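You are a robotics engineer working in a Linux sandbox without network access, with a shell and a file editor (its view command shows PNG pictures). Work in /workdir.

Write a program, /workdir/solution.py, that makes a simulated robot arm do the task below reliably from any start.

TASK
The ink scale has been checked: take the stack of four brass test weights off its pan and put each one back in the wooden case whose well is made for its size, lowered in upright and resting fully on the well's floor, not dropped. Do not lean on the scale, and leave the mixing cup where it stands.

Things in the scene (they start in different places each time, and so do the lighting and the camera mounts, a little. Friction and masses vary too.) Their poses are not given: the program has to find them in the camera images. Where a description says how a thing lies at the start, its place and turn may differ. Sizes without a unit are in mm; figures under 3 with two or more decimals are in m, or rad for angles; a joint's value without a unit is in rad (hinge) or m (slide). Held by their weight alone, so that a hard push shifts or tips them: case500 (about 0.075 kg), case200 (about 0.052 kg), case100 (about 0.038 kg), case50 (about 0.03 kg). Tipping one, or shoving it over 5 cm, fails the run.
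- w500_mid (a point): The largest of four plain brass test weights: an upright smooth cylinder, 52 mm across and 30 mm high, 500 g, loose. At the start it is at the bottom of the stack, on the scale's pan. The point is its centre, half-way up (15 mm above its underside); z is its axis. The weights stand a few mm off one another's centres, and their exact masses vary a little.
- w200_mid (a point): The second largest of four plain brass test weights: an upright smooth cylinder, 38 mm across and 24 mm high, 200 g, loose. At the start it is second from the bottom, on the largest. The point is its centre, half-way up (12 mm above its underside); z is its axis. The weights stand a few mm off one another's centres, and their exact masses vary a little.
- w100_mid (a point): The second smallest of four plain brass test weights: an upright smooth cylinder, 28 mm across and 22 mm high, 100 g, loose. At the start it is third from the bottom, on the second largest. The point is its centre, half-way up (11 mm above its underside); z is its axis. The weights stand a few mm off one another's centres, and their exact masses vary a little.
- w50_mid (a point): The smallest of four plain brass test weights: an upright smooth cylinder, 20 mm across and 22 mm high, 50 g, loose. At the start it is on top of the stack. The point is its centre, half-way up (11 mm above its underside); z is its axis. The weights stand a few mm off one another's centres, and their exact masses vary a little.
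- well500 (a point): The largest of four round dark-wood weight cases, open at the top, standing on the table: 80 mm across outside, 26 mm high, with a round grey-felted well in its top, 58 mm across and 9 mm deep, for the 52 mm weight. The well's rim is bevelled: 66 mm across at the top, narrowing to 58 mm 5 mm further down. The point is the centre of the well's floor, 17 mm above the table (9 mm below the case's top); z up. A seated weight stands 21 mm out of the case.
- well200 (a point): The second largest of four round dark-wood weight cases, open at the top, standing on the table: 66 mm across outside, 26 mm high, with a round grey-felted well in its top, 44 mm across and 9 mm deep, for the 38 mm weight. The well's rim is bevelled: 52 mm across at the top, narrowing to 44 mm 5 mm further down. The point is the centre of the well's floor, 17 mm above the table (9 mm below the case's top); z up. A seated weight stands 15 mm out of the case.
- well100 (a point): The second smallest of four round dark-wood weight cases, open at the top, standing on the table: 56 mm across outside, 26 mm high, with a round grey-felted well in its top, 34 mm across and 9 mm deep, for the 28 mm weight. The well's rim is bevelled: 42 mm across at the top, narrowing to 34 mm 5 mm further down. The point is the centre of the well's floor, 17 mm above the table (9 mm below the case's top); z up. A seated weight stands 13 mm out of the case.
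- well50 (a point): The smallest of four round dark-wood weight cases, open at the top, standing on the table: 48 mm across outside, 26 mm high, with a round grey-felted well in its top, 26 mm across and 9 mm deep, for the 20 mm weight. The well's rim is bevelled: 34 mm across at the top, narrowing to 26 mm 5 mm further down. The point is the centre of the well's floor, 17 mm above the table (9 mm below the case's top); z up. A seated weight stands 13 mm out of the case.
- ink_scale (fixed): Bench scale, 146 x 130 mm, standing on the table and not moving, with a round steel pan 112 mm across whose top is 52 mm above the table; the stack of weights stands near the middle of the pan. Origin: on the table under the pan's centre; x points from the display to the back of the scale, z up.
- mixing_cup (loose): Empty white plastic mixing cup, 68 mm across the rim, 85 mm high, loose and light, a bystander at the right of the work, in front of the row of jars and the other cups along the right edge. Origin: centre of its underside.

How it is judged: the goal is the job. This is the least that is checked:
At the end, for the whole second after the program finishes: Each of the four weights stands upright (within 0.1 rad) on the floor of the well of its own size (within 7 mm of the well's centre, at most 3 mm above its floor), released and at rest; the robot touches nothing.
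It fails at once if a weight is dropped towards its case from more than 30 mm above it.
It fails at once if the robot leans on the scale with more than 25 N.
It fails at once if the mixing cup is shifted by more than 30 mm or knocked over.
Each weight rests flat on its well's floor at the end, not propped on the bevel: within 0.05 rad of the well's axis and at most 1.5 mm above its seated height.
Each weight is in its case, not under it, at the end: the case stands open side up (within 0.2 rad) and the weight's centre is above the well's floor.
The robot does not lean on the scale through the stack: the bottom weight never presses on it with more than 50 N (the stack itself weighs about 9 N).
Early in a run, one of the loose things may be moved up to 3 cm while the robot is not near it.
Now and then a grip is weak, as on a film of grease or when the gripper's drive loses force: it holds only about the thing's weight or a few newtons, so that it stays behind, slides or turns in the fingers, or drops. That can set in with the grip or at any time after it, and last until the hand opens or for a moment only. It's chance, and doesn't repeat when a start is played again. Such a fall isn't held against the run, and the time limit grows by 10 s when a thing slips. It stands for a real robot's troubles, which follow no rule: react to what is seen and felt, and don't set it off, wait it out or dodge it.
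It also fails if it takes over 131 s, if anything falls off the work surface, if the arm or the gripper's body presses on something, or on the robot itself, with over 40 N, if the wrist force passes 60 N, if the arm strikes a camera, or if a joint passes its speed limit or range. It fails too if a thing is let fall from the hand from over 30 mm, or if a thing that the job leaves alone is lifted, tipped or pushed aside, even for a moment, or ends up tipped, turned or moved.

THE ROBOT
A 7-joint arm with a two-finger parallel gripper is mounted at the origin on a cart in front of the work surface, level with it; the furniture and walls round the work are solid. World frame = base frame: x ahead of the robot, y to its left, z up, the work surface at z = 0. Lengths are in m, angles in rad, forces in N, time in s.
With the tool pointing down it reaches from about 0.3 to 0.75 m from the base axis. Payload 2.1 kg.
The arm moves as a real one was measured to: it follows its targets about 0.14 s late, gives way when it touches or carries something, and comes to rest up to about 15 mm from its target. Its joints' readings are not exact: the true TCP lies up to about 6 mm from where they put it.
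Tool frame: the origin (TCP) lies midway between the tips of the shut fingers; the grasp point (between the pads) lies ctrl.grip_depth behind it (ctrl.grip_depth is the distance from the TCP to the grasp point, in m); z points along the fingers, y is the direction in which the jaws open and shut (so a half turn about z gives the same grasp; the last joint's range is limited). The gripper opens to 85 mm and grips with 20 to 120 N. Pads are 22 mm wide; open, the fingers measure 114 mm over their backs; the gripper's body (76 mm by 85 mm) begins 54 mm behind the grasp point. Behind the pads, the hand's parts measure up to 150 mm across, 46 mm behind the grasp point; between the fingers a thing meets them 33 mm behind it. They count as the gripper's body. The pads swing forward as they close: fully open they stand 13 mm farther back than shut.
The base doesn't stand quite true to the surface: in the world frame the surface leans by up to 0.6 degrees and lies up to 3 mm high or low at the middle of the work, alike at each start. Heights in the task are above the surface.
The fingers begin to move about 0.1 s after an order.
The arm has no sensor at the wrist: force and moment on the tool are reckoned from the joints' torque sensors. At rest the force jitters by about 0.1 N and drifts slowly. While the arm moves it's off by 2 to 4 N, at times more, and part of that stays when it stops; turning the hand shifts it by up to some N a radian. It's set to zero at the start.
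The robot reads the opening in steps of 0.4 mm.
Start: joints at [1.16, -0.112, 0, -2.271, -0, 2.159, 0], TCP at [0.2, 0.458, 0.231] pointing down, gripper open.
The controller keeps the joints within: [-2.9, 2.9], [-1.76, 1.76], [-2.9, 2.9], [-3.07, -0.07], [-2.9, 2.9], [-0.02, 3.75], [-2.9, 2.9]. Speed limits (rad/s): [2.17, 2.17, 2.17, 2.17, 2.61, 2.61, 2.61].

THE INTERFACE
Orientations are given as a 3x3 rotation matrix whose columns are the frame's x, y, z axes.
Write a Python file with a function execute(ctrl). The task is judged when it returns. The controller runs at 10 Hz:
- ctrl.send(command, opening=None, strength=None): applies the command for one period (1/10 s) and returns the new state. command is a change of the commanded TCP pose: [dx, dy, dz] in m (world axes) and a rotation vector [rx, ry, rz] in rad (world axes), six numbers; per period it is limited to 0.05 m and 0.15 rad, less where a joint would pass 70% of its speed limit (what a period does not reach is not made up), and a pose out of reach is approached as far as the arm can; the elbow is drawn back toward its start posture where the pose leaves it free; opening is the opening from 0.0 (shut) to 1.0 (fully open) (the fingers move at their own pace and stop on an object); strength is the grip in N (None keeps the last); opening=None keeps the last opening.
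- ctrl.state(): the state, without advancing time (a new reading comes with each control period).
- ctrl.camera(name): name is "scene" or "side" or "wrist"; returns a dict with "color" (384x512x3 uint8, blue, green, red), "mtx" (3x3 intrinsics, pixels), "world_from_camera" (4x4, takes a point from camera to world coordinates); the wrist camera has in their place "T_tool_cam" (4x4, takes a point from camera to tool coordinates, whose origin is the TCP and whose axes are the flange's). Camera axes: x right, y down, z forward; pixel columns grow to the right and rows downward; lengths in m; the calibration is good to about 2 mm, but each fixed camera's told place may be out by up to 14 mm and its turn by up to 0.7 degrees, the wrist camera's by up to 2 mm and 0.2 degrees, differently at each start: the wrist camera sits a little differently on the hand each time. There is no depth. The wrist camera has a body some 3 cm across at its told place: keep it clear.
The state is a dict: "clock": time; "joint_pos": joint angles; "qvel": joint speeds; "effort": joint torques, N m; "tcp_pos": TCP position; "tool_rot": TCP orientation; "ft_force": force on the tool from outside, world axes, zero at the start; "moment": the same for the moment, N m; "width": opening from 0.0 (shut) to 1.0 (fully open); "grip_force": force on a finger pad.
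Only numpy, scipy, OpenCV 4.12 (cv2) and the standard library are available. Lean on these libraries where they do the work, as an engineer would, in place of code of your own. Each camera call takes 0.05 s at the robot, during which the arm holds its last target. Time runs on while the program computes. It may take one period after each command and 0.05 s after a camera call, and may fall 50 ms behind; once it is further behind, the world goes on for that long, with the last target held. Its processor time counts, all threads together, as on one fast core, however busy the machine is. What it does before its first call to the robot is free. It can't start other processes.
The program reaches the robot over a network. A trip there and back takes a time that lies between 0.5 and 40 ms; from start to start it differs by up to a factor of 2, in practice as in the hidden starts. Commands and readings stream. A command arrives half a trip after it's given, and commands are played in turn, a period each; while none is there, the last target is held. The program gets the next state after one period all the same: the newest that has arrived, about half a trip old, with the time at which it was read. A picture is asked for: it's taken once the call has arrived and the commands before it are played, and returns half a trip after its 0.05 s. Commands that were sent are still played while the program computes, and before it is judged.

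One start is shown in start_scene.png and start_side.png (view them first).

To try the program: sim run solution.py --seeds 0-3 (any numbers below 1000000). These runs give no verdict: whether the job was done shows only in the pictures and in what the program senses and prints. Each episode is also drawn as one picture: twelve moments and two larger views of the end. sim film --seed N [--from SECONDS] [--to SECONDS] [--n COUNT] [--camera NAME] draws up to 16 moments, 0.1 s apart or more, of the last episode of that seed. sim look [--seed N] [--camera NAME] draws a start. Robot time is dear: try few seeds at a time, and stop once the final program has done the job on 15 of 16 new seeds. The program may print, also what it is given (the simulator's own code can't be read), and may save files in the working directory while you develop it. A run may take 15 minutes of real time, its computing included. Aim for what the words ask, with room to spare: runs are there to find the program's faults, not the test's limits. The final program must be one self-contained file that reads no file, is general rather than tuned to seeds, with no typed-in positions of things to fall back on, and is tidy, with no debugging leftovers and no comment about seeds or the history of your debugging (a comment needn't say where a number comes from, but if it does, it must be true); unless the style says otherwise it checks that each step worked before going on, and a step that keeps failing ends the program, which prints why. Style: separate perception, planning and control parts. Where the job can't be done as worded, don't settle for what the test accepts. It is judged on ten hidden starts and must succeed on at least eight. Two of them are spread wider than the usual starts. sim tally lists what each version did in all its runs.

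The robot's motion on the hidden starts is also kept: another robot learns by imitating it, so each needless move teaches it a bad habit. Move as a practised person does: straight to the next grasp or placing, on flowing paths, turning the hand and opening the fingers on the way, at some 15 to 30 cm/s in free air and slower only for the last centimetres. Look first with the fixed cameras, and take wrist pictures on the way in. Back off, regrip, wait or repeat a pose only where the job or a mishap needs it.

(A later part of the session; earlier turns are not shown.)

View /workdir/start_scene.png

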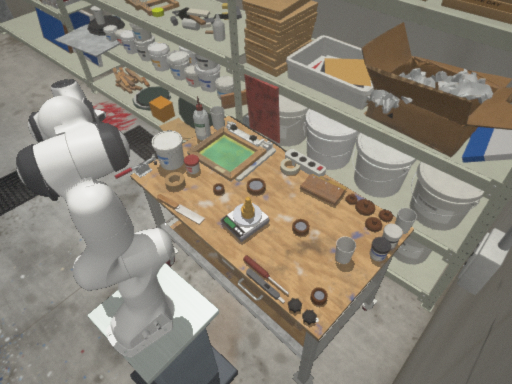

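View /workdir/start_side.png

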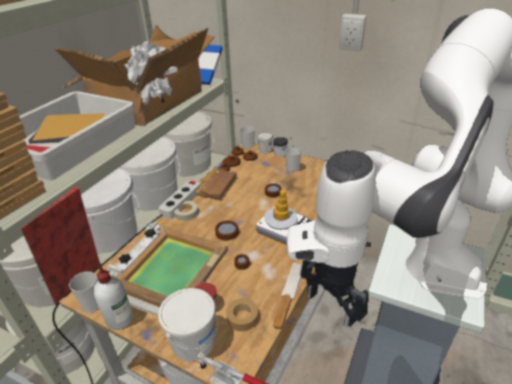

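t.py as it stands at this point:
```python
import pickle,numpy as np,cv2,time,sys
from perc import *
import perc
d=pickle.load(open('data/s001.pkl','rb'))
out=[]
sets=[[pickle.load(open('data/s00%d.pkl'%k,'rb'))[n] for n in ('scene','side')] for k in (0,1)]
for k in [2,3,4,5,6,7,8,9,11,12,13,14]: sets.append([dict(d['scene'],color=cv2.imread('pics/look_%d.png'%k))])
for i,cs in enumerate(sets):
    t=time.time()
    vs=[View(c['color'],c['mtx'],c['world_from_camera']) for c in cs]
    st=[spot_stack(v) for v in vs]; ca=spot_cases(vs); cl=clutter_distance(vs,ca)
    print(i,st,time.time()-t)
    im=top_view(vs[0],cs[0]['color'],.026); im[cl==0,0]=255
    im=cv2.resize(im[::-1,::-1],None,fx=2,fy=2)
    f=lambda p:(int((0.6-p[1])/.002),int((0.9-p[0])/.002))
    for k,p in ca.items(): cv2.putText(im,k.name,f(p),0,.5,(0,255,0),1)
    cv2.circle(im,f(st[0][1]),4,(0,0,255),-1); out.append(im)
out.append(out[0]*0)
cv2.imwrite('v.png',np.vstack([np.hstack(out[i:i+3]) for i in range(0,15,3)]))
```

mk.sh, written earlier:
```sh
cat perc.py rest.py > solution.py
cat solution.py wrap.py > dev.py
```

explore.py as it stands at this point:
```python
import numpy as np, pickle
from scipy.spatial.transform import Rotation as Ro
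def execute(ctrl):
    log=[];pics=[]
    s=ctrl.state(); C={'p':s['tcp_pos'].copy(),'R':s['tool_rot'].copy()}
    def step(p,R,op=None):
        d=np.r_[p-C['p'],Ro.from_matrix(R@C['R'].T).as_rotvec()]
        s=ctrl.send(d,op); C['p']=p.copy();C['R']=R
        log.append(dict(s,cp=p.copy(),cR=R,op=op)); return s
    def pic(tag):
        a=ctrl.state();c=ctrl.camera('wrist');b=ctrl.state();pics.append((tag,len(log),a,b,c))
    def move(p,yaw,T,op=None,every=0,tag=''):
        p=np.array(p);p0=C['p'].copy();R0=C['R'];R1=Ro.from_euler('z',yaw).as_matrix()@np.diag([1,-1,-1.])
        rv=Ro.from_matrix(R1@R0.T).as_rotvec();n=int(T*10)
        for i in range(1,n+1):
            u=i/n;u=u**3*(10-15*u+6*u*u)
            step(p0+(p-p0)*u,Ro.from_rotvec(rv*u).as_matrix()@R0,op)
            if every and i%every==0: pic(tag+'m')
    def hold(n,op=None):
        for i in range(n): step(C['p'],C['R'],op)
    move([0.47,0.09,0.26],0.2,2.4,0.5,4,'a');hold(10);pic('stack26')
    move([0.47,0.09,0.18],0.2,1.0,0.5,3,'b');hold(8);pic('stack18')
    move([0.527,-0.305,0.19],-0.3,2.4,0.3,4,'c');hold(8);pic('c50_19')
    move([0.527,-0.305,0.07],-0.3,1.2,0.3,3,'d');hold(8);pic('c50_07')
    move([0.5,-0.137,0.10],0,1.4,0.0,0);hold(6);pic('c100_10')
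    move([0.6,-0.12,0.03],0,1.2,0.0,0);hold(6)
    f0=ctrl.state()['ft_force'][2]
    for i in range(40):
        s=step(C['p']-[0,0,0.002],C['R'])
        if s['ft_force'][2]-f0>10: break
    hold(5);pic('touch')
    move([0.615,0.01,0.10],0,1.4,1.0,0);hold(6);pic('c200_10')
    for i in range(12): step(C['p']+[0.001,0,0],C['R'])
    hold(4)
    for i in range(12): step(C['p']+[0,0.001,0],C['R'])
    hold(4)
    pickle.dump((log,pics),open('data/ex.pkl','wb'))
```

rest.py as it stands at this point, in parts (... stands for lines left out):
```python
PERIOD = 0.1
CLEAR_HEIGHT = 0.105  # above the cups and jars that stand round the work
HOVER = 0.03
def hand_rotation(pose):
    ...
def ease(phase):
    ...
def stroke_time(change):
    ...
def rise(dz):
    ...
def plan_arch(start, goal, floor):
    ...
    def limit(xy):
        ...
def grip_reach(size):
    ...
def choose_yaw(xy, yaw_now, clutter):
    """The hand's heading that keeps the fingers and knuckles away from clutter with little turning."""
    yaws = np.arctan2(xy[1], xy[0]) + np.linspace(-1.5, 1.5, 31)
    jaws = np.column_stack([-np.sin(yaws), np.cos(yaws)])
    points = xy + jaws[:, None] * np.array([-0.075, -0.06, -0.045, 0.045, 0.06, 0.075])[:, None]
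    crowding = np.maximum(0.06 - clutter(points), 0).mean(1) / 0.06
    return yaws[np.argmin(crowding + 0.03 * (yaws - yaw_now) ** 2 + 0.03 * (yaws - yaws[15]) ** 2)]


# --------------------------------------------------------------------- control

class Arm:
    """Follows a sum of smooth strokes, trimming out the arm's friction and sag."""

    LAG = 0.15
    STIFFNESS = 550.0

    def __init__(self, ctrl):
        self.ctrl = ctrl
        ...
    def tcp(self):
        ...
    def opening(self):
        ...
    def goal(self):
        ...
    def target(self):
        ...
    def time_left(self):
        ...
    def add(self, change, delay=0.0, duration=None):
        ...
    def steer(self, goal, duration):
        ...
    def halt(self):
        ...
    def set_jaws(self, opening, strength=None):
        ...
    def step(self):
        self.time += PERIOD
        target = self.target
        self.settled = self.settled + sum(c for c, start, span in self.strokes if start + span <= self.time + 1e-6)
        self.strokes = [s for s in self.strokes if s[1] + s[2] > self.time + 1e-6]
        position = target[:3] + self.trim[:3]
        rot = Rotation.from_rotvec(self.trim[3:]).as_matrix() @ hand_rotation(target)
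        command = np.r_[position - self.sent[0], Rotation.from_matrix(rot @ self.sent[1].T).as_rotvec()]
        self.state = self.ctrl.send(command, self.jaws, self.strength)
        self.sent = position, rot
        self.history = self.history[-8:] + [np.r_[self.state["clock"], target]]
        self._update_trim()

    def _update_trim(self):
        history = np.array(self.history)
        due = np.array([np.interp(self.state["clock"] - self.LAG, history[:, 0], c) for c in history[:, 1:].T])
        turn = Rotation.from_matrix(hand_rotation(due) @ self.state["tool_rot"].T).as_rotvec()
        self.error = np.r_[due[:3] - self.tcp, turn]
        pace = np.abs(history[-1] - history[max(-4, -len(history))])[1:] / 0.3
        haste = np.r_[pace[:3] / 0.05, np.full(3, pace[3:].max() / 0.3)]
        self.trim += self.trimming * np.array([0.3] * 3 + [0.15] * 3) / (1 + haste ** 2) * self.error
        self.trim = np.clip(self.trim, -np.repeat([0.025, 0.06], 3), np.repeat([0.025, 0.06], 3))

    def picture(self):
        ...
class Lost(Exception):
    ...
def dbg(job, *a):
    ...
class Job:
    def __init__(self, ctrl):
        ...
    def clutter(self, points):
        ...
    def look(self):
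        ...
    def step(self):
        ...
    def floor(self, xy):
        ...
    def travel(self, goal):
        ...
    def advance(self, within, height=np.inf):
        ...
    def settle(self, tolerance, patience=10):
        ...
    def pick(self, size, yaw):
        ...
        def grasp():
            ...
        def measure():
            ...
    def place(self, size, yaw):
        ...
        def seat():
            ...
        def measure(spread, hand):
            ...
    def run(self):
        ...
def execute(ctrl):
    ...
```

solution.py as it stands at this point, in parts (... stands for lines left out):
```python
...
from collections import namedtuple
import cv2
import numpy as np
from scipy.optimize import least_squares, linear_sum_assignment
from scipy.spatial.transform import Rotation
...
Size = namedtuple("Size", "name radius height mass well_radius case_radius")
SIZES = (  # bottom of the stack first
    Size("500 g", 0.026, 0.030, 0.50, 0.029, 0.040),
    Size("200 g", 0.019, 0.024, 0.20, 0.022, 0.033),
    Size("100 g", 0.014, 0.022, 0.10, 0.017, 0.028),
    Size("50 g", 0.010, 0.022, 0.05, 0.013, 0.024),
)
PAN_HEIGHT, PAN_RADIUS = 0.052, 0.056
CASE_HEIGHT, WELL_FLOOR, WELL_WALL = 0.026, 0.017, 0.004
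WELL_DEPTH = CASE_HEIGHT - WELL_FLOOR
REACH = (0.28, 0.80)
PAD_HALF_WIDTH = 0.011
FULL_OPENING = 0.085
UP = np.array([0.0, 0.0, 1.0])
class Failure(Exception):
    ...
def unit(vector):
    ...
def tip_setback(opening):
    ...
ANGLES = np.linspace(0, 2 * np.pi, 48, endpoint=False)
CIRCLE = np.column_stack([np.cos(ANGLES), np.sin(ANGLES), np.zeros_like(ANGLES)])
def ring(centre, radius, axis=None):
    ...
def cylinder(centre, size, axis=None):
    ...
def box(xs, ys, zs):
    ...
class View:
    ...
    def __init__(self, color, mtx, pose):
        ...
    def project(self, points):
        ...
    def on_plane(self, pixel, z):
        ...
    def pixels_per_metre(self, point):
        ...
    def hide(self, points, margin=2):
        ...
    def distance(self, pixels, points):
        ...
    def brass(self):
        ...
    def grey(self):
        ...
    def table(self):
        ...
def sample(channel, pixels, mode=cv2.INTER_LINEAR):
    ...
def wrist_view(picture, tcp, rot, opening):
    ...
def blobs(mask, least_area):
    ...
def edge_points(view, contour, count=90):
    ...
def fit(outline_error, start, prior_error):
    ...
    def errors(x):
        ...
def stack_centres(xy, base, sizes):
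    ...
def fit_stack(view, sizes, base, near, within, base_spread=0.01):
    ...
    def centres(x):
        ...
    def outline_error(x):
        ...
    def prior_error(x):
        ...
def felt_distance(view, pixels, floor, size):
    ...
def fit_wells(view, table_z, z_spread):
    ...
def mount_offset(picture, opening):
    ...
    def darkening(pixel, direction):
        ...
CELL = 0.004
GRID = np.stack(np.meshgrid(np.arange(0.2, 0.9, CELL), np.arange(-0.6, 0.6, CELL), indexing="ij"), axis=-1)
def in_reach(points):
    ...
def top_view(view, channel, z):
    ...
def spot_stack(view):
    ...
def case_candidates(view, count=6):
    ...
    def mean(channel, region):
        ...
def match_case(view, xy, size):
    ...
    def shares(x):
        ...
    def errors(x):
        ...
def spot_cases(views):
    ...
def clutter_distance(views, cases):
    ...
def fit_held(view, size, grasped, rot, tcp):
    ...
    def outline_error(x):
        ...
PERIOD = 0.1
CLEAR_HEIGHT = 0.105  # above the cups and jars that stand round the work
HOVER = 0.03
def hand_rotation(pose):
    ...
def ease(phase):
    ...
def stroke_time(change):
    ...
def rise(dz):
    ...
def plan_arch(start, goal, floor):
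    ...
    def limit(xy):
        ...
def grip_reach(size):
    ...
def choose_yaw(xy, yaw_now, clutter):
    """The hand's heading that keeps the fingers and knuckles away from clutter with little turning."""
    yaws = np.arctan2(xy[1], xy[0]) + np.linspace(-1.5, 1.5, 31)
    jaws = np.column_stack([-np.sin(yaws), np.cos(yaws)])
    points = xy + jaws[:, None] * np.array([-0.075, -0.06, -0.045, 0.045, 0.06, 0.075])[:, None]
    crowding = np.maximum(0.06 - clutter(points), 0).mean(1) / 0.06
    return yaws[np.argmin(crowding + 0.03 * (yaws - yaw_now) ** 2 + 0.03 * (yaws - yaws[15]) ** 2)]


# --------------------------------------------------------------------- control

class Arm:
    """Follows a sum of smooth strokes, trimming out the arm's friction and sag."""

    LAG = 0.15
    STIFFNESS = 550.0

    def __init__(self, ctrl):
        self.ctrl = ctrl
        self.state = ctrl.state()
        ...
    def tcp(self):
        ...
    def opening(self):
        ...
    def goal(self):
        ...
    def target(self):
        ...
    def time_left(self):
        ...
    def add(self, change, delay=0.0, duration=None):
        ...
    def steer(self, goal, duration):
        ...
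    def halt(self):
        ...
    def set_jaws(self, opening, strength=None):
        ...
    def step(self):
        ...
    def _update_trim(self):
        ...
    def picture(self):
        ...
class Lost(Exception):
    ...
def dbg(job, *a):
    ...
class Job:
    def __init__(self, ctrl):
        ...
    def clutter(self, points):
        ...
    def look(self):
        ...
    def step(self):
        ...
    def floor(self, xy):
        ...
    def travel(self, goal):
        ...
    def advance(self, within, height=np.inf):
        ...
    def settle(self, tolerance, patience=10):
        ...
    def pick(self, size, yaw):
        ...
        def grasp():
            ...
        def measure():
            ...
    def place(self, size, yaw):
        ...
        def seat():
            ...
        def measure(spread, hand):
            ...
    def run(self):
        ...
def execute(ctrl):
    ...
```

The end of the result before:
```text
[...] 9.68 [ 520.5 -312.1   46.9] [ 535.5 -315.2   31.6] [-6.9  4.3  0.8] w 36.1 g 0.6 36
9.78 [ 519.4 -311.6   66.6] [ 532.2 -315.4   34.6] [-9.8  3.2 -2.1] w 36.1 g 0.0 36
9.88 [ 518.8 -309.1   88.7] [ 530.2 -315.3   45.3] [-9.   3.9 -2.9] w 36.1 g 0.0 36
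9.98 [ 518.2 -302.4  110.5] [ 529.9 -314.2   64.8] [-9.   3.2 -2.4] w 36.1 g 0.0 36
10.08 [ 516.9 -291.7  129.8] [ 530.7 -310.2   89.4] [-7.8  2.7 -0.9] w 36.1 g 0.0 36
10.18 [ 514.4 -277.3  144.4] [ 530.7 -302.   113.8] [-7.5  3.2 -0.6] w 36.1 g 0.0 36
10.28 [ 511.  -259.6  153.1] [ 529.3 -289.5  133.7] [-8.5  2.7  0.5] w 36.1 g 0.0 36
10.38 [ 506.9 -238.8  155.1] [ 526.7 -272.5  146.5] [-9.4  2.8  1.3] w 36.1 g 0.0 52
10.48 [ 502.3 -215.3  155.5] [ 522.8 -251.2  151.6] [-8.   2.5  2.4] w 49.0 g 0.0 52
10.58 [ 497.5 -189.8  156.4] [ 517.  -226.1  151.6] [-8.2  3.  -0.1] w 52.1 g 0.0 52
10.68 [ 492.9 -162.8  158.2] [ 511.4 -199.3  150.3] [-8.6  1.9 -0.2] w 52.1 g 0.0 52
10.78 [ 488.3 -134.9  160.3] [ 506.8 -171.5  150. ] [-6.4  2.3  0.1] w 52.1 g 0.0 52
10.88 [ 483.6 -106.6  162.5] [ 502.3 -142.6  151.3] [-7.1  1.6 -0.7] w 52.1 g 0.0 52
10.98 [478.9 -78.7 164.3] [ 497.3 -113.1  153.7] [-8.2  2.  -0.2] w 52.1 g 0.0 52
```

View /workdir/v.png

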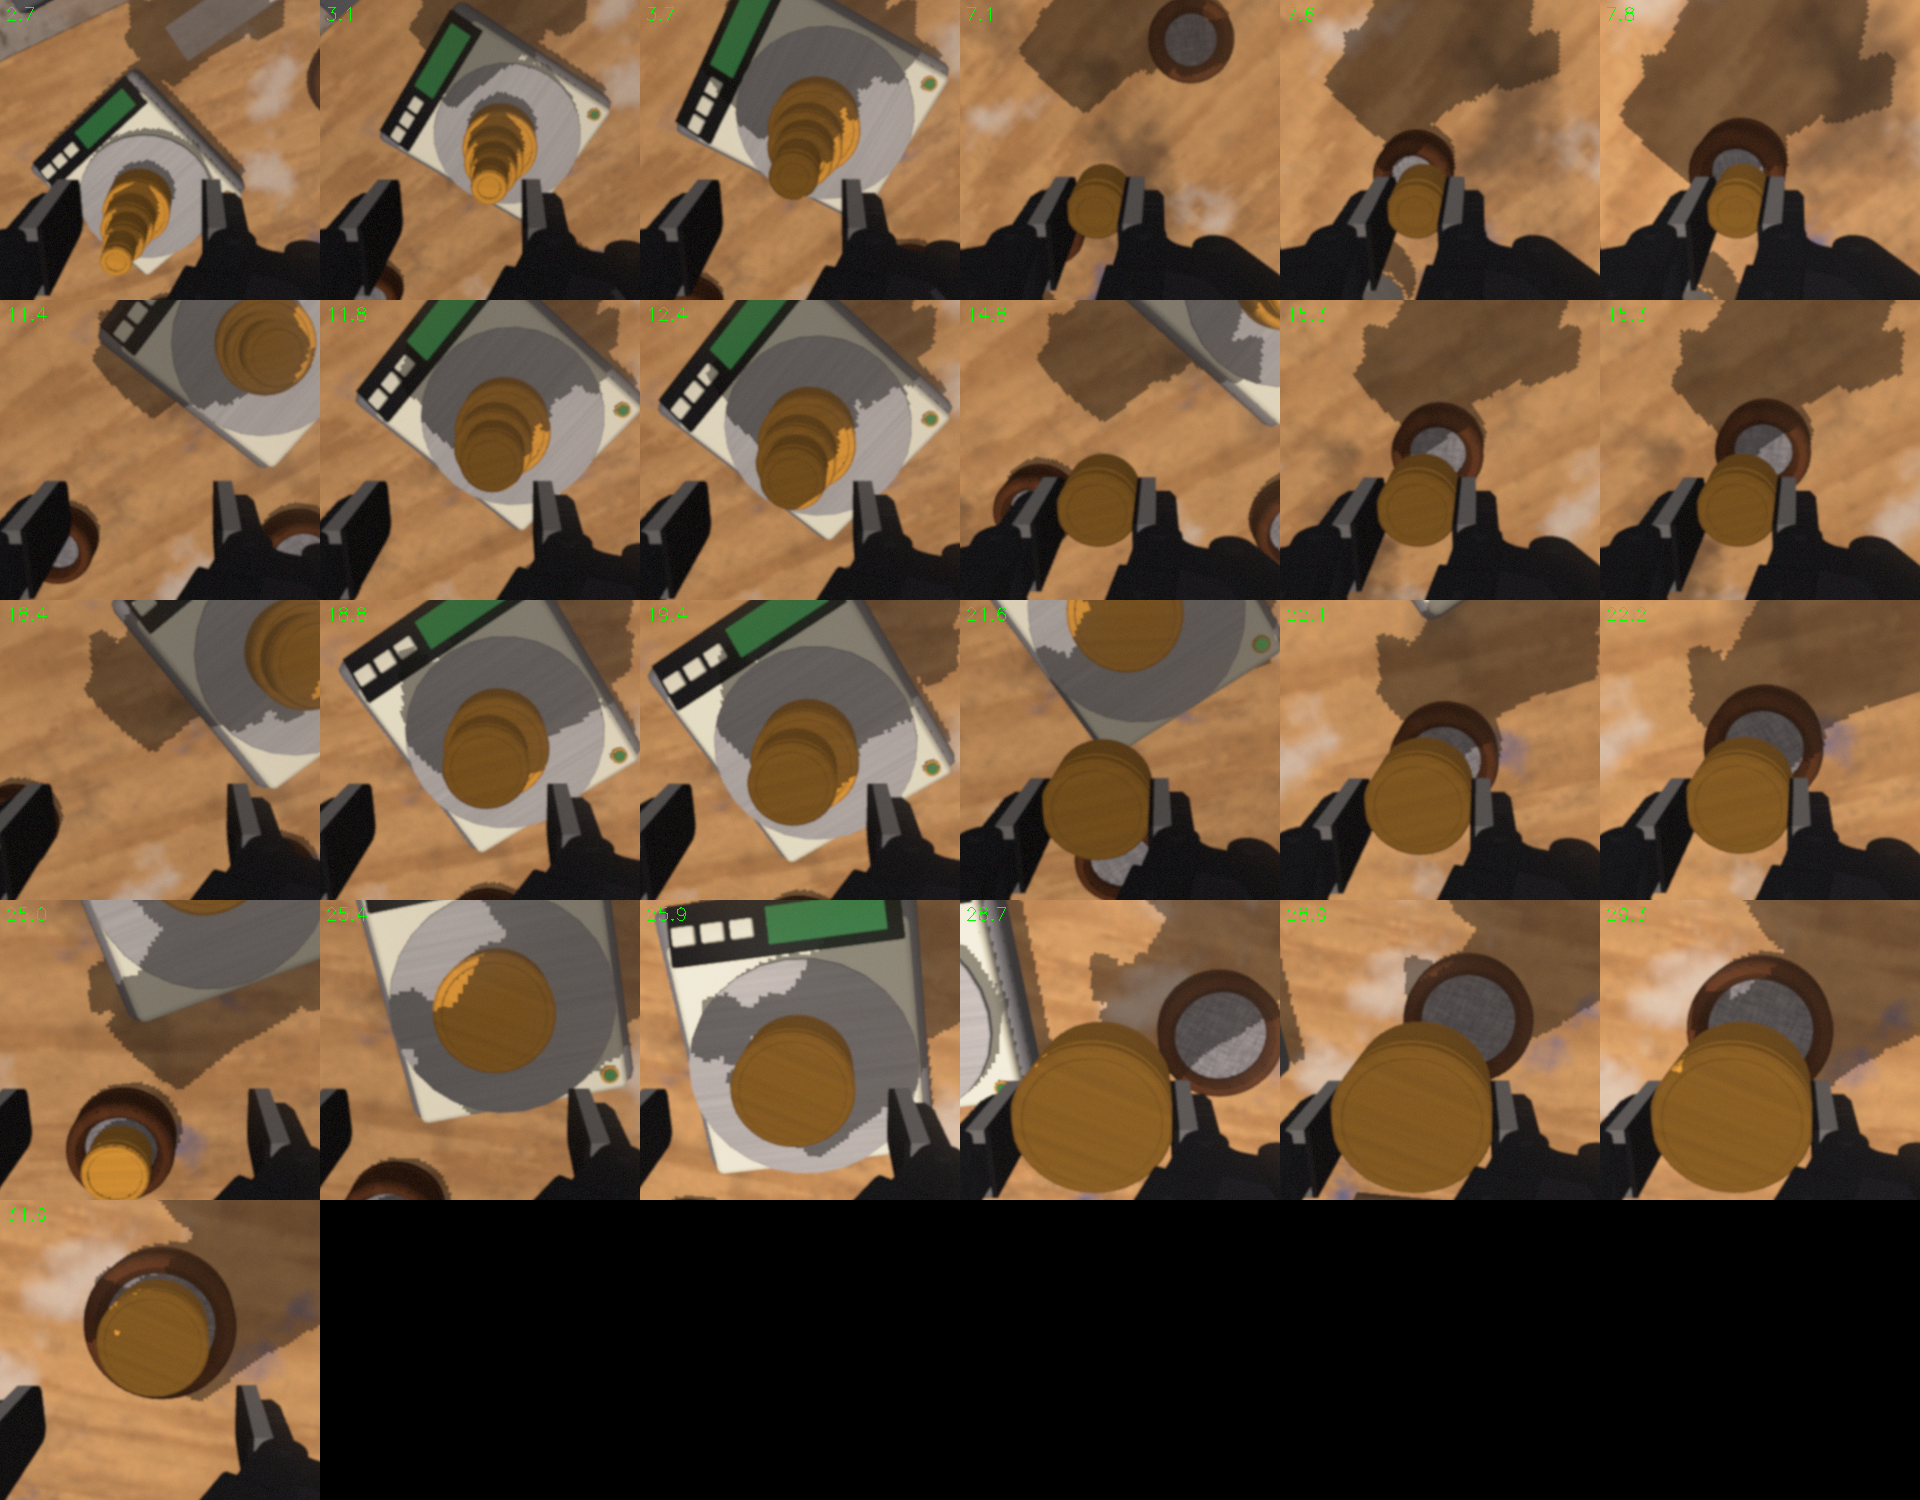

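```bash
cd /workdir; cat > ident.py <<'E'
import pickle,numpy as np,sys
from scipy.spatial.transform import Rotation as Ro
from scipy.optimize import least_squares
np.set_printoptions(precision=2,suppress=True,linewidth=200)
DH=[(0,.333,0),(0,0,-1),(0,.316,1),(.0825,0,1),(-.0825,.384,-1),(0,0,1),(.088,0,1)]
def chain(q):
    T=np.eye(4);o=[];z=[]
    for (a,d,al),t in zip(DH,q):
        al*=np.pi/2;ca,sa,c,s=np.cos(al),np.sin(al),np.cos(t),np.sin(t)
        T=T@np.array([[c,-s,0,a],[s*ca,c*ca,-sa,-d*sa],[s*sa,c*sa,ca,d*ca],[0,0,0,1]]);o.append(T[:3,3]);z.append(T[:3,2])
    return T,np.array(o),np.array(z)
def jac(q,p):
    T,o,z=chain(q);return np.vstack([np.cross(z,p-o).T,z.T])
def load(f):
    log,pics=pickle.load(open(f,'rb'))
    if 'cp' in log[0]: C=[(s['cp'],s['cR']) for s in log]
    else:
        p=pics[2][2]['tcp_pos'].copy();R=pics[2][2]['tool_rot'];C=[]
        for s in log:
            p=p+s['cmd'][:3];R=Ro.from_rotvec(s['cmd'][3:]).as_matrix()@R;C.append((p,R))
    t=np.array([s['clock'] for s in log]);q=np.array([s['joint_pos'] for s in log]);qd=np.array([s['qvel'] for s in log])
    E=np.array([np.r_[c[0]-s['tcp_pos'],Ro.from_matrix(c[1]@s['tool_rot'].T).as_rotvec()] for c,s in zip(C,log)])
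    J=np.array([jac(s['joint_pos'],s['tcp_pos']) for s in log])
    return t,q,qd,E,J,log
if __name__=='__main__':
  import matplotlib; matplotlib.use('Agg'); import matplotlib.pyplot as plt
  fig,ax=plt.subplots(7,2,figsize=(20,18))
  for k,f in enumerate(['data/ex.pkl','data/r45770.pkl']):
    t,q,qd,E,J,log=load(f)
    T,o,z=chain(q[50]);print(T[:3,:3].T@(log[50]['tcp_pos']-T[:3,3]))
    keep=[0,1,3,4,5,6]
    eq=np.array([np.linalg.solve(j[:,keep],e) for j,e in zip(J,E)]);vq=np.array([np.linalg.solve(j[:,keep],j@v) for j,v in zip(J,qd)])
    for i in range(6): ax[i,k].plot(t,(eq[:,i]-.14*vq[:,i])*1e3,'.-');ax[i,k].plot(t,vq[:,i]*50);ax[i,k].grid();ax[i,k].set_title('j%d'%(keep[i]+1))
    ax[6,k].plot(t,q[:,2])
  plt.tight_layout();plt.savefig('v.png',dpi=90)
E
python3 ident.py
```

```text
Traceback (most recent call last):
  File "/workdir/ident.py", line 26, in <module>
    import matplotlib; matplotlib.use('Agg'); import matplotlib.pyplot as plt
    ^^^^^^^^^^^^^^^^^
ModuleNotFoundError: No module named 'matplotlib'
```

```bash
cd /workdir; cat > plot.py <<'E'
import numpy as np,cv2
def plot(t,ys,title,lim,W=950,H=260):
    im=np.full((H,W,3),255,'u1');X=(t-t[0])/(t[-1]-t[0])*(W-1)
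    for g in (-.5,0,.5): cv2.line(im,(0,int(H/2-g*H/2)),(W,int(H/2-g*H/2)),(200,200,200))
    for s in range(int(t[0]),int(t[-1])+1):
        x=int((s-t[0])/(t[-1]-t[0])*W);cv2.line(im,(x,0),(x,H),(235,235,235));cv2.putText(im,str(s),(x,H-3),0,.35,(0,0,0))
    for y,c in zip(ys,[(200,0,0),(0,140,255),(0,160,0),(0,0,200)]):
        cv2.polylines(im,[np.c_[X,H/2-np.clip(y/lim,-1,1)*H/2].astype('i4')],False,c,1,cv2.LINE_AA)
    return cv2.putText(im,'%s +-%g'%(title,lim),(5,15),0,.5,(0,0,0))
E
cat > t.py <<'E'
from ident import *; from plot import *
cols=[]
for k,f in enumerate(['data/ex.pkl','data/r45770.pkl']):
    t,q,qd,E,J,log=load(f)
    T,o,z=chain(q[50]);print(T[:3,:3].T@(log[50]['tcp_pos']-T[:3,3])*1e3, q[:,2].min(),q[:,2].max())
    keep=[0,1,3,4,5,6]
    eq=np.array([np.linalg.solve(j[:,keep],e) for j,e in zip(J,E)]);vq=np.array([np.linalg.solve(j[:,keep],j@v) for j,v in zip(J,qd)])
    cols.append(np.vstack([plot(t,[(eq[:,i]-.14*vq[:,i])*1e3,vq[:,i]*50],'j%d'%(keep[i]+1),30) for i in range(6)]))
cv2.imwrite('v.png',np.hstack(cols))
E
python3 t.py
```

View /workdir/v.png

```text
[  0.   -0.  280.4] -0.3385004353989874 0.05124532484765244
[ -0.   -0.  280.4] -0.28915537784688944 0.19687227549598751
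```

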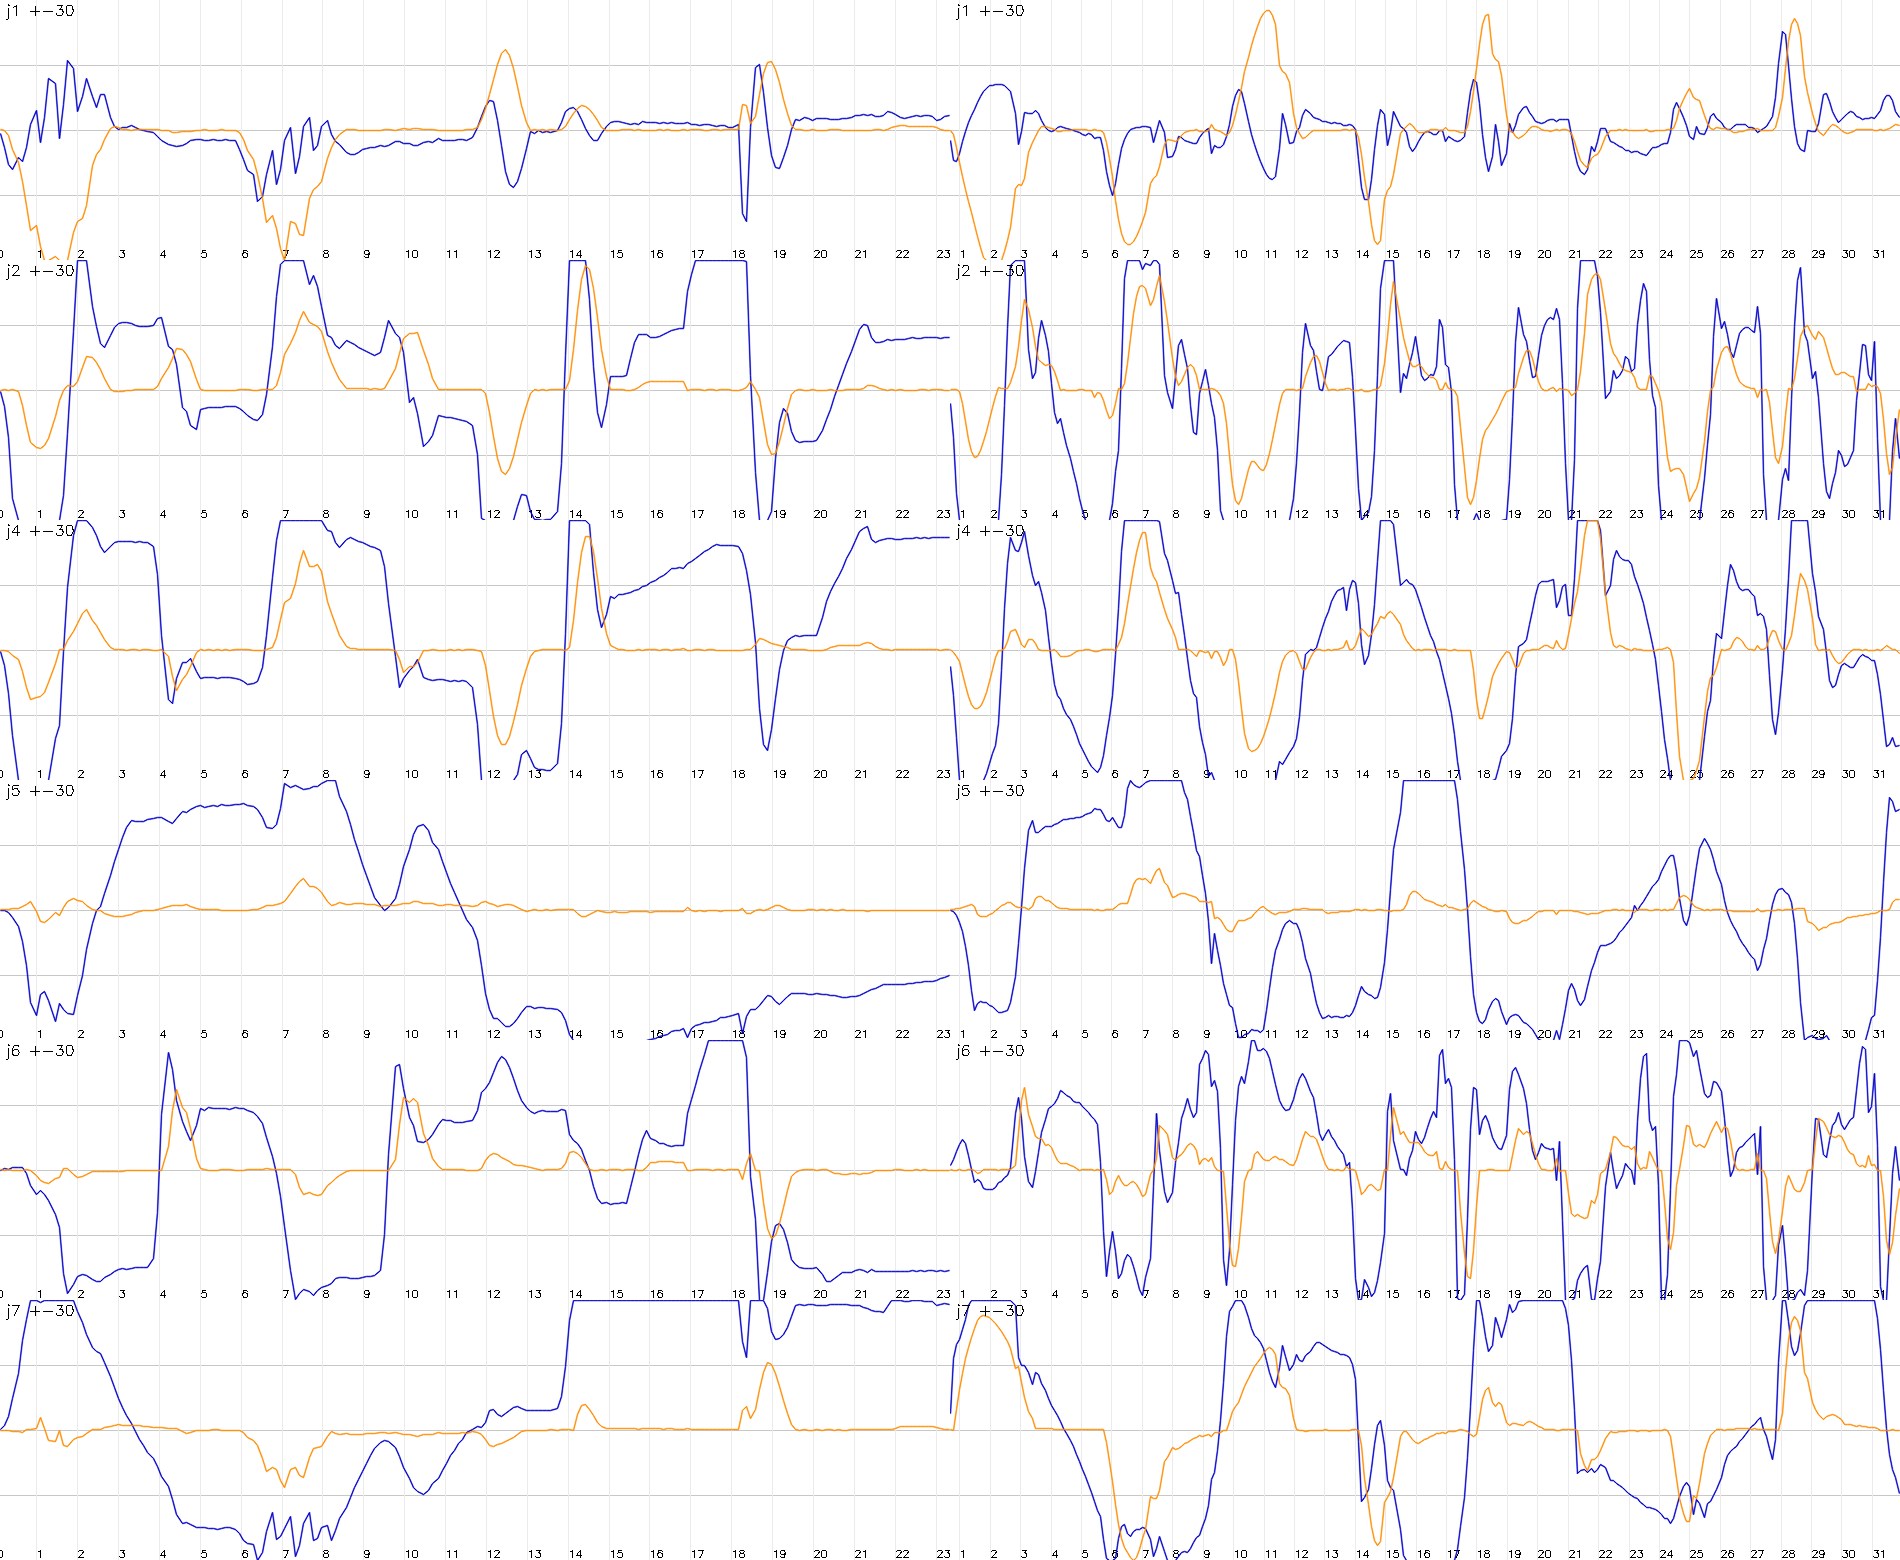

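```bash
cd /workdir; cat > model.py <<'E'
# offline arm model: hybrid impedance + joint friction, fitted to the logs
from ident import *
def mass(q):
    T,o,z=chain(q);tip=T[:3,3]+T[:3,2]*.13
    M=np.diag([.1,.1,.1,.1,.06,.06,.06])
    for m,p,n in ((3.2,.8*o[2]+.2*o[1],3),(3.6,.8*o[3]+.2*o[4],4),(1.3,.3*o[3]+.7*o[4],5),(1.7,o[6]*.6+.4*o[5],6),(2.,tip,7)):
        Jv=np.cross(z,p-o).T*(np.arange(7)<n);M+=m*Jv.T@Jv
    return M
Q0=np.array([1.16,-.112,0,-2.271,0,2.159,0])
def fk(q):
    T,o,z=chain(q);p=T[:3,3]+T[:3,2]*.2804;return p,T[:3,:3],np.vstack([np.cross(z,p-o).T,z.T])
class Model:
    def __init__(s,par,q=Q0,delay=0):
        s.par=par;s.q=q.copy();s.qc=q.copy();s.v=np.zeros(7);s.p,s.R,_=fk(q);s.t=0;s.load=0;s.delay=delay;s.tr=[]
    def run(s,q1,T):
        kx,kr,kq,dx,dr,dq=s.par[:6];f=s.par[6:]
        p,R,J=fk(s.q);M=mass(s.q)
        K=J.T@np.diag([kx]*3+[kr]*3)@J+kq*np.diag([40,30,50,25,35,25,10]);D=J.T@np.diag([dx]*3+[dr]*3)@J+dq*np.diag([4,6,5,5,3,2,1])
        n=max(1,int(round(T/.01)));h=T/n;q0=s.qc;A=M+h*D+h*h*K
        for i in range(n):
            c=q0+(q1-q0)*(i+1)/n;b=M@s.v+h*(K@(c-s.q)-J[2]*s.load);v=s.v
            for _ in range(5): v=np.linalg.solve(A+h*np.diag(f/np.maximum(abs(v),2e-3)),b)
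            s.v=v;s.q=s.q+h*v;s.t+=h;s.tr=s.tr[-10:]+[s.q]
        s.qc=q1
    def send(s,cmd):
        s.p=s.p+cmd[:3];s.R=Ro.from_rotvec(cmd[3:]).as_matrix()@s.R;q=s.qc.copy()
        for i in range(3):
            p,R,J=fk(q);P=np.linalg.pinv(J);q+=P@np.r_[s.p-p,Ro.from_matrix(s.R@R.T).as_rotvec()]+(i==0)*.1*(np.eye(7)-P@J)@(Q0-q)
        s.run(q,.1)
if __name__=='__main__':
    log,pics=pickle.load(open('data/r45770.pkl','rb'));log=log[:75]
    l2=pickle.load(open('data/ex.pkl','rb'))[0][:150]
    pp,RR=fk(Q0)[:2];pp=np.array([.1995,.4581,.231]);RR=pics[2][2]['tool_rot']
    for s in l2: s['cmd']=np.r_[s['cp']-pp,Ro.from_matrix(s['cR']@RR.T).as_rotvec()];pp=s['cp'];RR=s['cR']
    x0=np.array([400,15,1,37,2,1,.8,1.,.6,1.,.6,.4,.4])
    def res(x):
        out=[]
        for L in (log,l2):
            m=Model(x0*np.exp(x));t=L[0]['clock']-.1
            for s in L:
                if s['clock']-t>.11:m.run(m.qc,s['clock']-t-.1)
                t=s['clock'];m.send(s['cmd']);out.append((fk(m.q)[0]-s['tcp_pos'])*1e3)
        return np.r_[np.ravel(out),3*x]
    print(res(x0*0).std())
    r=least_squares(res,x0*0+1e-3,diff_step=None,x_scale=.3,max_nfev=10);print(x0*np.exp(r.x),r.fun[:-13].reshape(-1,3).std(0));np.save('data/par.npy',x0*np.exp(r.x))
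E
time OMP_NUM_THREADS=1 python3 model.py
```

```text
3.2967731102766726
[239.82  10.19   0.87  27.51   3.55   0.9    0.38   0.53   0.26   0.85   0.85   0.48   0.38] [1.73 1.93 1.76]

real	1m27.927s
user	1m26.858s
sys	0m0.136s
```

```bash
cd /workdir; python3 - <<'E'
s=open('rest.py').read()
s=s.replace('''        position = target[:3] + self.trim[:3]
        rot = Rotation.from_rotvec(self.trim[3:])''','''        trim = self.trim + self.trimming * self.PULL * np.clip(self.error, -self.PULL_LIMIT, self.PULL_LIMIT)
        position = target[:3] + trim[:3]
        rot = Rotation.from_rotvec(trim[3:])''')
a=s.index("        haste = np.r_");b=s.index("        self.trim = np.clip")
s=s[:a]+'''        calm = 1 / (1 + (pace / self.HASTE) ** 2 @ self.MIX)
        self.trim += self.trimming * self.GAIN * calm[[0, 1, 2, 3, 3, 3]] * self.error
'''+s[b:]
s=s.replace("    STIFFNESS = 550.0\n","    STIFFNESS = 550.0\n    PULL = GAIN = HASTE = MIX = None\n    PULL_LIMIT = np.repeat([0.01, 0.03], 3)\n")
open('rest.py','w').write(s)
E
sh mk.sh; cat > tune.py <<'E'
import sys
from model import *
import solution as S
from multiprocessing import Pool
par=np.load('data/par.npy')
class Fake:
    def __init__(s,par,delay):
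        s.m=Model(par);s.m.tr=[Q0]*11;s.d=delay;s.off=fk(Q0)[1].T@S.hand_rotation(np.r_[0,0,0,1.16,0])
    def state(s):
        p,R,_=fk(s.m.tr[-1-s.d]);return dict(clock=s.m.t,tcp_pos=p,tool_rot=R@s.off,width=.5)
    def send(s,c,o=None,st=None): s.m.send(c);return s.state()
    def camera(s,n): s.m.run(s.m.qc,.05+.01*s.d)
def trial(cfg):
    P,I,Pr,Ir,H,mix,lag=cfg
    A=S.Arm;A.PULL=np.repeat([P,Pr],3);A.GAIN=np.repeat([I,Ir],3);A.HASTE=np.array([H,H,H,.3,.3]);A.LAG=lag
    A.MIX=np.array([[1,mix,mix,mix],[mix,1,mix,mix],[mix,mix,1,mix],[0,0,0,1],[0,0,0,1.]]);A.MIX[2]*=[.2,.2,1,.2]
    rng=np.random.default_rng(0);out=[];jit=[]
    for k,d in enumerate((0,2,4)):
        p=par.copy();p[6:]*=rng.uniform(.8,1.5,7);f=Fake(p,d);a=A(f)
        for j in range(8):
            g=np.r_[.46,.03,.17-.01*j,0,0] if j%2==0 else np.r_[rng.uniform(.4,.66),rng.choice([-1,1])*rng.uniform(.15,.33),.068,rng.uniform(-.6,.6),0]
            for st in S.plan_arch(a.goal,g,lambda xy:np.full(len(xy),.117)): a.add(*st)
            while np.linalg.norm((a.goal-a.target)[:2])>.07:a.step()
            a.picture();a.steer(a.goal+np.r_[rng.normal(0,.006,2),0,0,0],.5)
            while np.linalg.norm((a.goal-a.target)[:2])>.008:a.step()
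            a.picture();a.steer(a.goal+np.r_[rng.normal(0,.002,2),0,0,0],.4)
            while a.time_left>.3:a.step()
            a.add(S.rise(-.035),0,.9);e=[]
            for i in range(16): a.step();e.append(np.r_[(a.tcp-a.goal[:3])*1e3,np.linalg.norm(a.error[3:5])*1e3])
            e=np.array(e);out.append(np.r_[np.hypot(*e[[5,7,9,11,15],:2].T),abs(e[[9,11,15],2]),e[9,3]])
    out=np.array(out);return '%s mean %s max %s'%(cfg,out.mean(0).round(1),out.max(0).round(1))
if __name__=='__main__':
    for r in Pool(4).imap(trial,eval(sys.argv[1])): print(r)
E
time OMP_NUM_THREADS=1 python3 tune.py "[(0,.3,0,.15,.05,0,.15),(0,.3,0,.15,.05,1,.15),(.5,.3,0,.15,.05,0,.15),(.5,.3,0,.15,.05,1,.15),(.5,.5,0,.15,.05,1,.15),(.8,.4,0,.15,.05,1,.15),(1.2,.4,0,.15,.05,1,.15),(.8,.4,.5,.15,.05,1,.15),(.8,.4,0,.05,.05,1,.15),(.8,.4,.5,.05,.1,1,.15),(.8,.6,.5,.15,.1,1,.15),(.8,.4,.5,.15,.2,1,.15),(.8,.4,.5,.15,.05,1,.17),(1.2,.6,.5,.15,.05,1,.17),(1.6,.4,.8,.15,.1,1,.16),(.8,.4,.5,.3,.1,.3,.16)]"
```

```text
(0, 0.3, 0, 0.15, 0.05, 0, 0.15) mean [ 2.1  2.2  2.1  1.9  1.8  1.2  1.7  1.9 11.2] max [ 5.7  4.6  4.1  3.   3.   4.2  4.3  3.8 18.3]
(0, 0.3, 0, 0.15, 0.05, 1, 0.15) mean [1.9 1.7 1.6 1.4 1.4 1.9 1.  1.4 8. ] max [ 6.2  3.7  4.   3.2  2.1  5.1  3.1  3.2 15.1]
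(0.5, 0.3, 0, 0.15, 0.05, 0, 0.15) mean [ 1.8  1.7  1.7  1.5  1.4  0.8  1.7  1.2 10.8] max [ 4.5  3.3  3.1  3.4  2.5  1.7  3.9  2.7 17.3]
(0.5, 0.3, 0, 0.15, 0.05, 1, 0.15) mean [1.6 1.3 1.  0.9 1.  1.2 1.2 0.9 8.1] max [ 5.   2.8  2.1  2.7  1.9  3.1  2.5  2.2 15.8]
(0.5, 0.5, 0, 0.15, 0.05, 1, 0.15) mean [1.5 1.3 1.  1.  1.3 1.2 2.  1.1 8.3] max [ 4.1  3.   2.4  2.4  2.9  2.8  4.   2.1 16.6]
(0.8, 0.4, 0, 0.15, 0.05, 1, 0.15) mean [1.5 1.1 1.1 1.  1.3 1.1 1.8 0.8 8.2] max [ 4.1  2.4  2.1  2.3  2.8  3.5  4.7  1.8 16.1]
(1.2, 0.4, 0, 0.15, 0.05, 1, 0.15) mean [1.7 1.4 1.6 1.3 1.5 1.5 2.  0.8 8.5] max [ 3.6  3.6  2.9  2.1  4.2  5.4  6.9  3.8 14.9]
(0.8, 0.4, 0.5, 0.15, 0.05, 1, 0.15) mean [1.6 1.1 1.1 1.  1.1 1.2 1.9 0.8 6.5] max [ 3.7  2.4  2.9  2.3  2.4  3.4  4.6  1.5 12.4]
(0.8, 0.4, 0, 0.05, 0.05, 1, 0.15) mean [1.5 1.  1.  0.9 1.2 1.1 1.8 0.8 8.1] max [ 4.   2.2  2.1  2.   3.   3.5  4.5  1.7 17.1]
(0.8, 0.4, 0.5, 0.05, 0.1, 1, 0.15) mean [1.6 1.4 1.2 1.  1.3 1.9 3.1 1.  7.5] max [ 3.4  2.6  3.4  1.8  3.5  4.7  6.9  2.1 14.8]
(0.8, 0.6, 0.5, 0.15, 0.1, 1, 0.15) mean [1.8 1.8 1.7 1.2 1.9 2.6 4.1 1.8 7.4] max [ 3.7  3.7  3.6  2.8  3.7  6.7  9.2  6.  14.8]
(0.8, 0.4, 0.5, 0.15, 0.2, 1, 0.15) mean [1.9 1.8 1.5 1.1 1.6 2.3 3.8 1.  7.5] max [ 4.2  3.3  3.6  2.1  3.   5.9  7.8  2.  14.8]
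(0.8, 0.4, 0.5, 0.15, 0.05, 1, 0.17) mean [1.5 1.1 1.  0.9 1.  1.3 1.5 0.7 6.2] max [ 4.   2.5  2.4  2.7  2.1  3.7  3.8  1.5 12.4]
(1.2, 0.6, 0.5, 0.15, 0.05, 1, 0.17) mean [1.7 1.6 1.9 1.3 1.6 1.5 2.1 1.1 7. ] max [ 3.7  4.7  4.4  3.1  4.1  4.5  7.5  5.7 14.1]
(1.6, 0.4, 0.8, 0.15, 0.1, 1, 0.16) mean [4.2 3.3 4.3 3.  3.  3.  2.4 1.  8.3] max [12.7 10.3 16.2 15.7 19.2  8.3 10.1  4.  15.5]
(0.8, 0.4, 0.5, 0.3, 0.1, 0.3, 0.16) mean [2.  1.8 1.5 1.2 1.4 1.7 2.8 0.8 6.4] max [ 4.1  3.1  3.8  2.3  2.9  4.   6.   2.  16.7]

real	0m12.929s
user	0m42.524s
sys	0m0.270s
```

```bash
cd /workdir; python3 - <<'E'
s=open('rest.py').read()
s=s.replace("    PULL = GAIN = HASTE = MIX = None\n","    PULL = np.repeat([0.6, 0.5], 3)\n    GAIN = np.repeat([0.33, 0.15], 3)\n    HASTE = np.array([0.05, 0.05, 0.11, 0.3, 0.3])\n")
s=s.replace("(pace / self.HASTE) ** 2 @ self.MIX)","np.sum((pace / self.HASTE) ** 2))").replace("calm[[0, 1, 2, 3, 3, 3]]","calm").replace("LAG = 0.15","LAG = 0.165")
open('rest.py','w').write(s)
E
sh mk.sh; cat solution.py > cal.py; cat >> cal.py <<'E'

def _run(self):
    arm=self.arm; out=[]
    def touch(p,yaw):
        arm.set_jaws(0.0,20); arm.add(np.r_[p+0.007*UP,yaw,0]-arm.goal); self.settle(.0015,6)
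        arm.trimming[:]=0;arm.trim+=arm.PULL*arm.error
        for k in range(20):
            arm.settled[2]-=.0015; self.step()
            if arm.error[2]<-.005: break
        z=arm.tcp.copy(); arm.trimming[:]=1; arm.add(rise(.03)); self.settle(.01); return z
    arm.set_jaws(.044)
    for h in (.09,.04):
        self.travel(np.r_[self.stack[-1]+h*UP,0.2,0]); self.settle(.003,3)
        self.stack=fit_stack(self.look()[0],SIZES,PAN_HEIGHT,self.stack[0],.07); dbg(self,'stack top',self.stack[-1]+.011*UP)
    dbg(self,'TOUCH',touch(self.stack[-1]+.011*UP,.2))
    for size in SIZES[:3]:
        yaw=choose_yaw(self.wells[size][:2],arm.goal[3],self.clutter)
        self.travel(np.r_[self.wells[size]+.1*UP,yaw,0]);self.advance(.05);arm.set_jaws(.06)
        for h in (.1,.05):
            arm.add(np.r_[self.wells[size]+h*UP,yaw,0]-arm.goal);self.settle(.003,3)
            w=fit_wells(self.look()[0],0,.05);self.wells[size]=w[size];dbg(self,size.name,w[size])
        dbg(self,'TOUCH',touch(self.wells[size],yaw))
Job.run=_run
E
cat wrap.py >> cal.py; sim run cal.py --seeds 5-6
```

```text
seed 5: ran (25.15 s, 0.38 s of it while the program computed)
  peaks (forces smoothed over 0.04 s; joint_speed as a share of its limit): {'wrist_N': 3.91, 'joint_speed': 0.4}
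  printed:
    0.5 mount [ 1.2  0.2 -1.3] stack [470.1  47. ] [ 486.8 -241.    17. ] [696.8  16.9  17. ] [ 682.9 -122.4   17. ] [504.1 296.1  17. ]
    3.5 stack top [475.3  47.6 150. ]
    4.2 stack top [474.6  47.4 151.2]
    6.5 TOUCH [475.8  47.3 154.2]
    8.6 500 g [ 489.7 -245.9   24.3]
    9.3 500 g [ 489.4 -245.8   24.2]
    11.9 TOUCH [ 490.  -243.4   27.4]
    14.5 200 g [725.8   0.   22.7]
    15.4 200 g [725.6  -0.   22.2]
    17.9 TOUCH [725.5  -1.2  26.6]
    20.4 100 g [516.8 299.6  20.5]
    21.4 100 g [516.4 299.5  20.2]
    23.9 TOUCH [516.6 299.6  24.9]
    log 54663
seed 6: ran (24.48 s, 0.41 s of it while the program computed)
  peaks (forces smoothed over 0.04 s; joint_speed as a share of its limit): {'wrist_N': 4.66, 'joint_speed': 0.39}
  printed:
    0.5 mount [-0.3  0.2  1.6] stack [482.7 -13.7] [511.6 237.6  17. ] [ 455.8 -144.    17. ] [ 578.5 -202.    17. ] [689.4 134.4  17. ]
    3.8 stack top [481.4 -14.  149.7]
    4.5 stack top [481.5 -14.1 150.7]
    6.9 TOUCH [483.6 -14.2 154.5]
    8.6 500 g [ 554.3 -229.2   23.6]
    9.4 500 g [ 553.6 -229.    23.7]
    11.9 TOUCH [ 554.7 -227.1   28. ]
    15.0 200 g [511.4 222.1  20.2]
    15.8 200 g [510.9 221.9  20.1]
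    18.4 TOUCH [511.5 220.   23.2]
    20.3 100 g [686.9 117.1  20.9]
    21.1 100 g [686.4 117.1  20.8]
    23.2 TOUCH [689.2 117.7  28.2]
    log 45609
seed 5 drawn, picture: /workdir/pics/film_6_5.png
seed 6 drawn, picture: /workdir/pics/film_6_6.png
2 run
```

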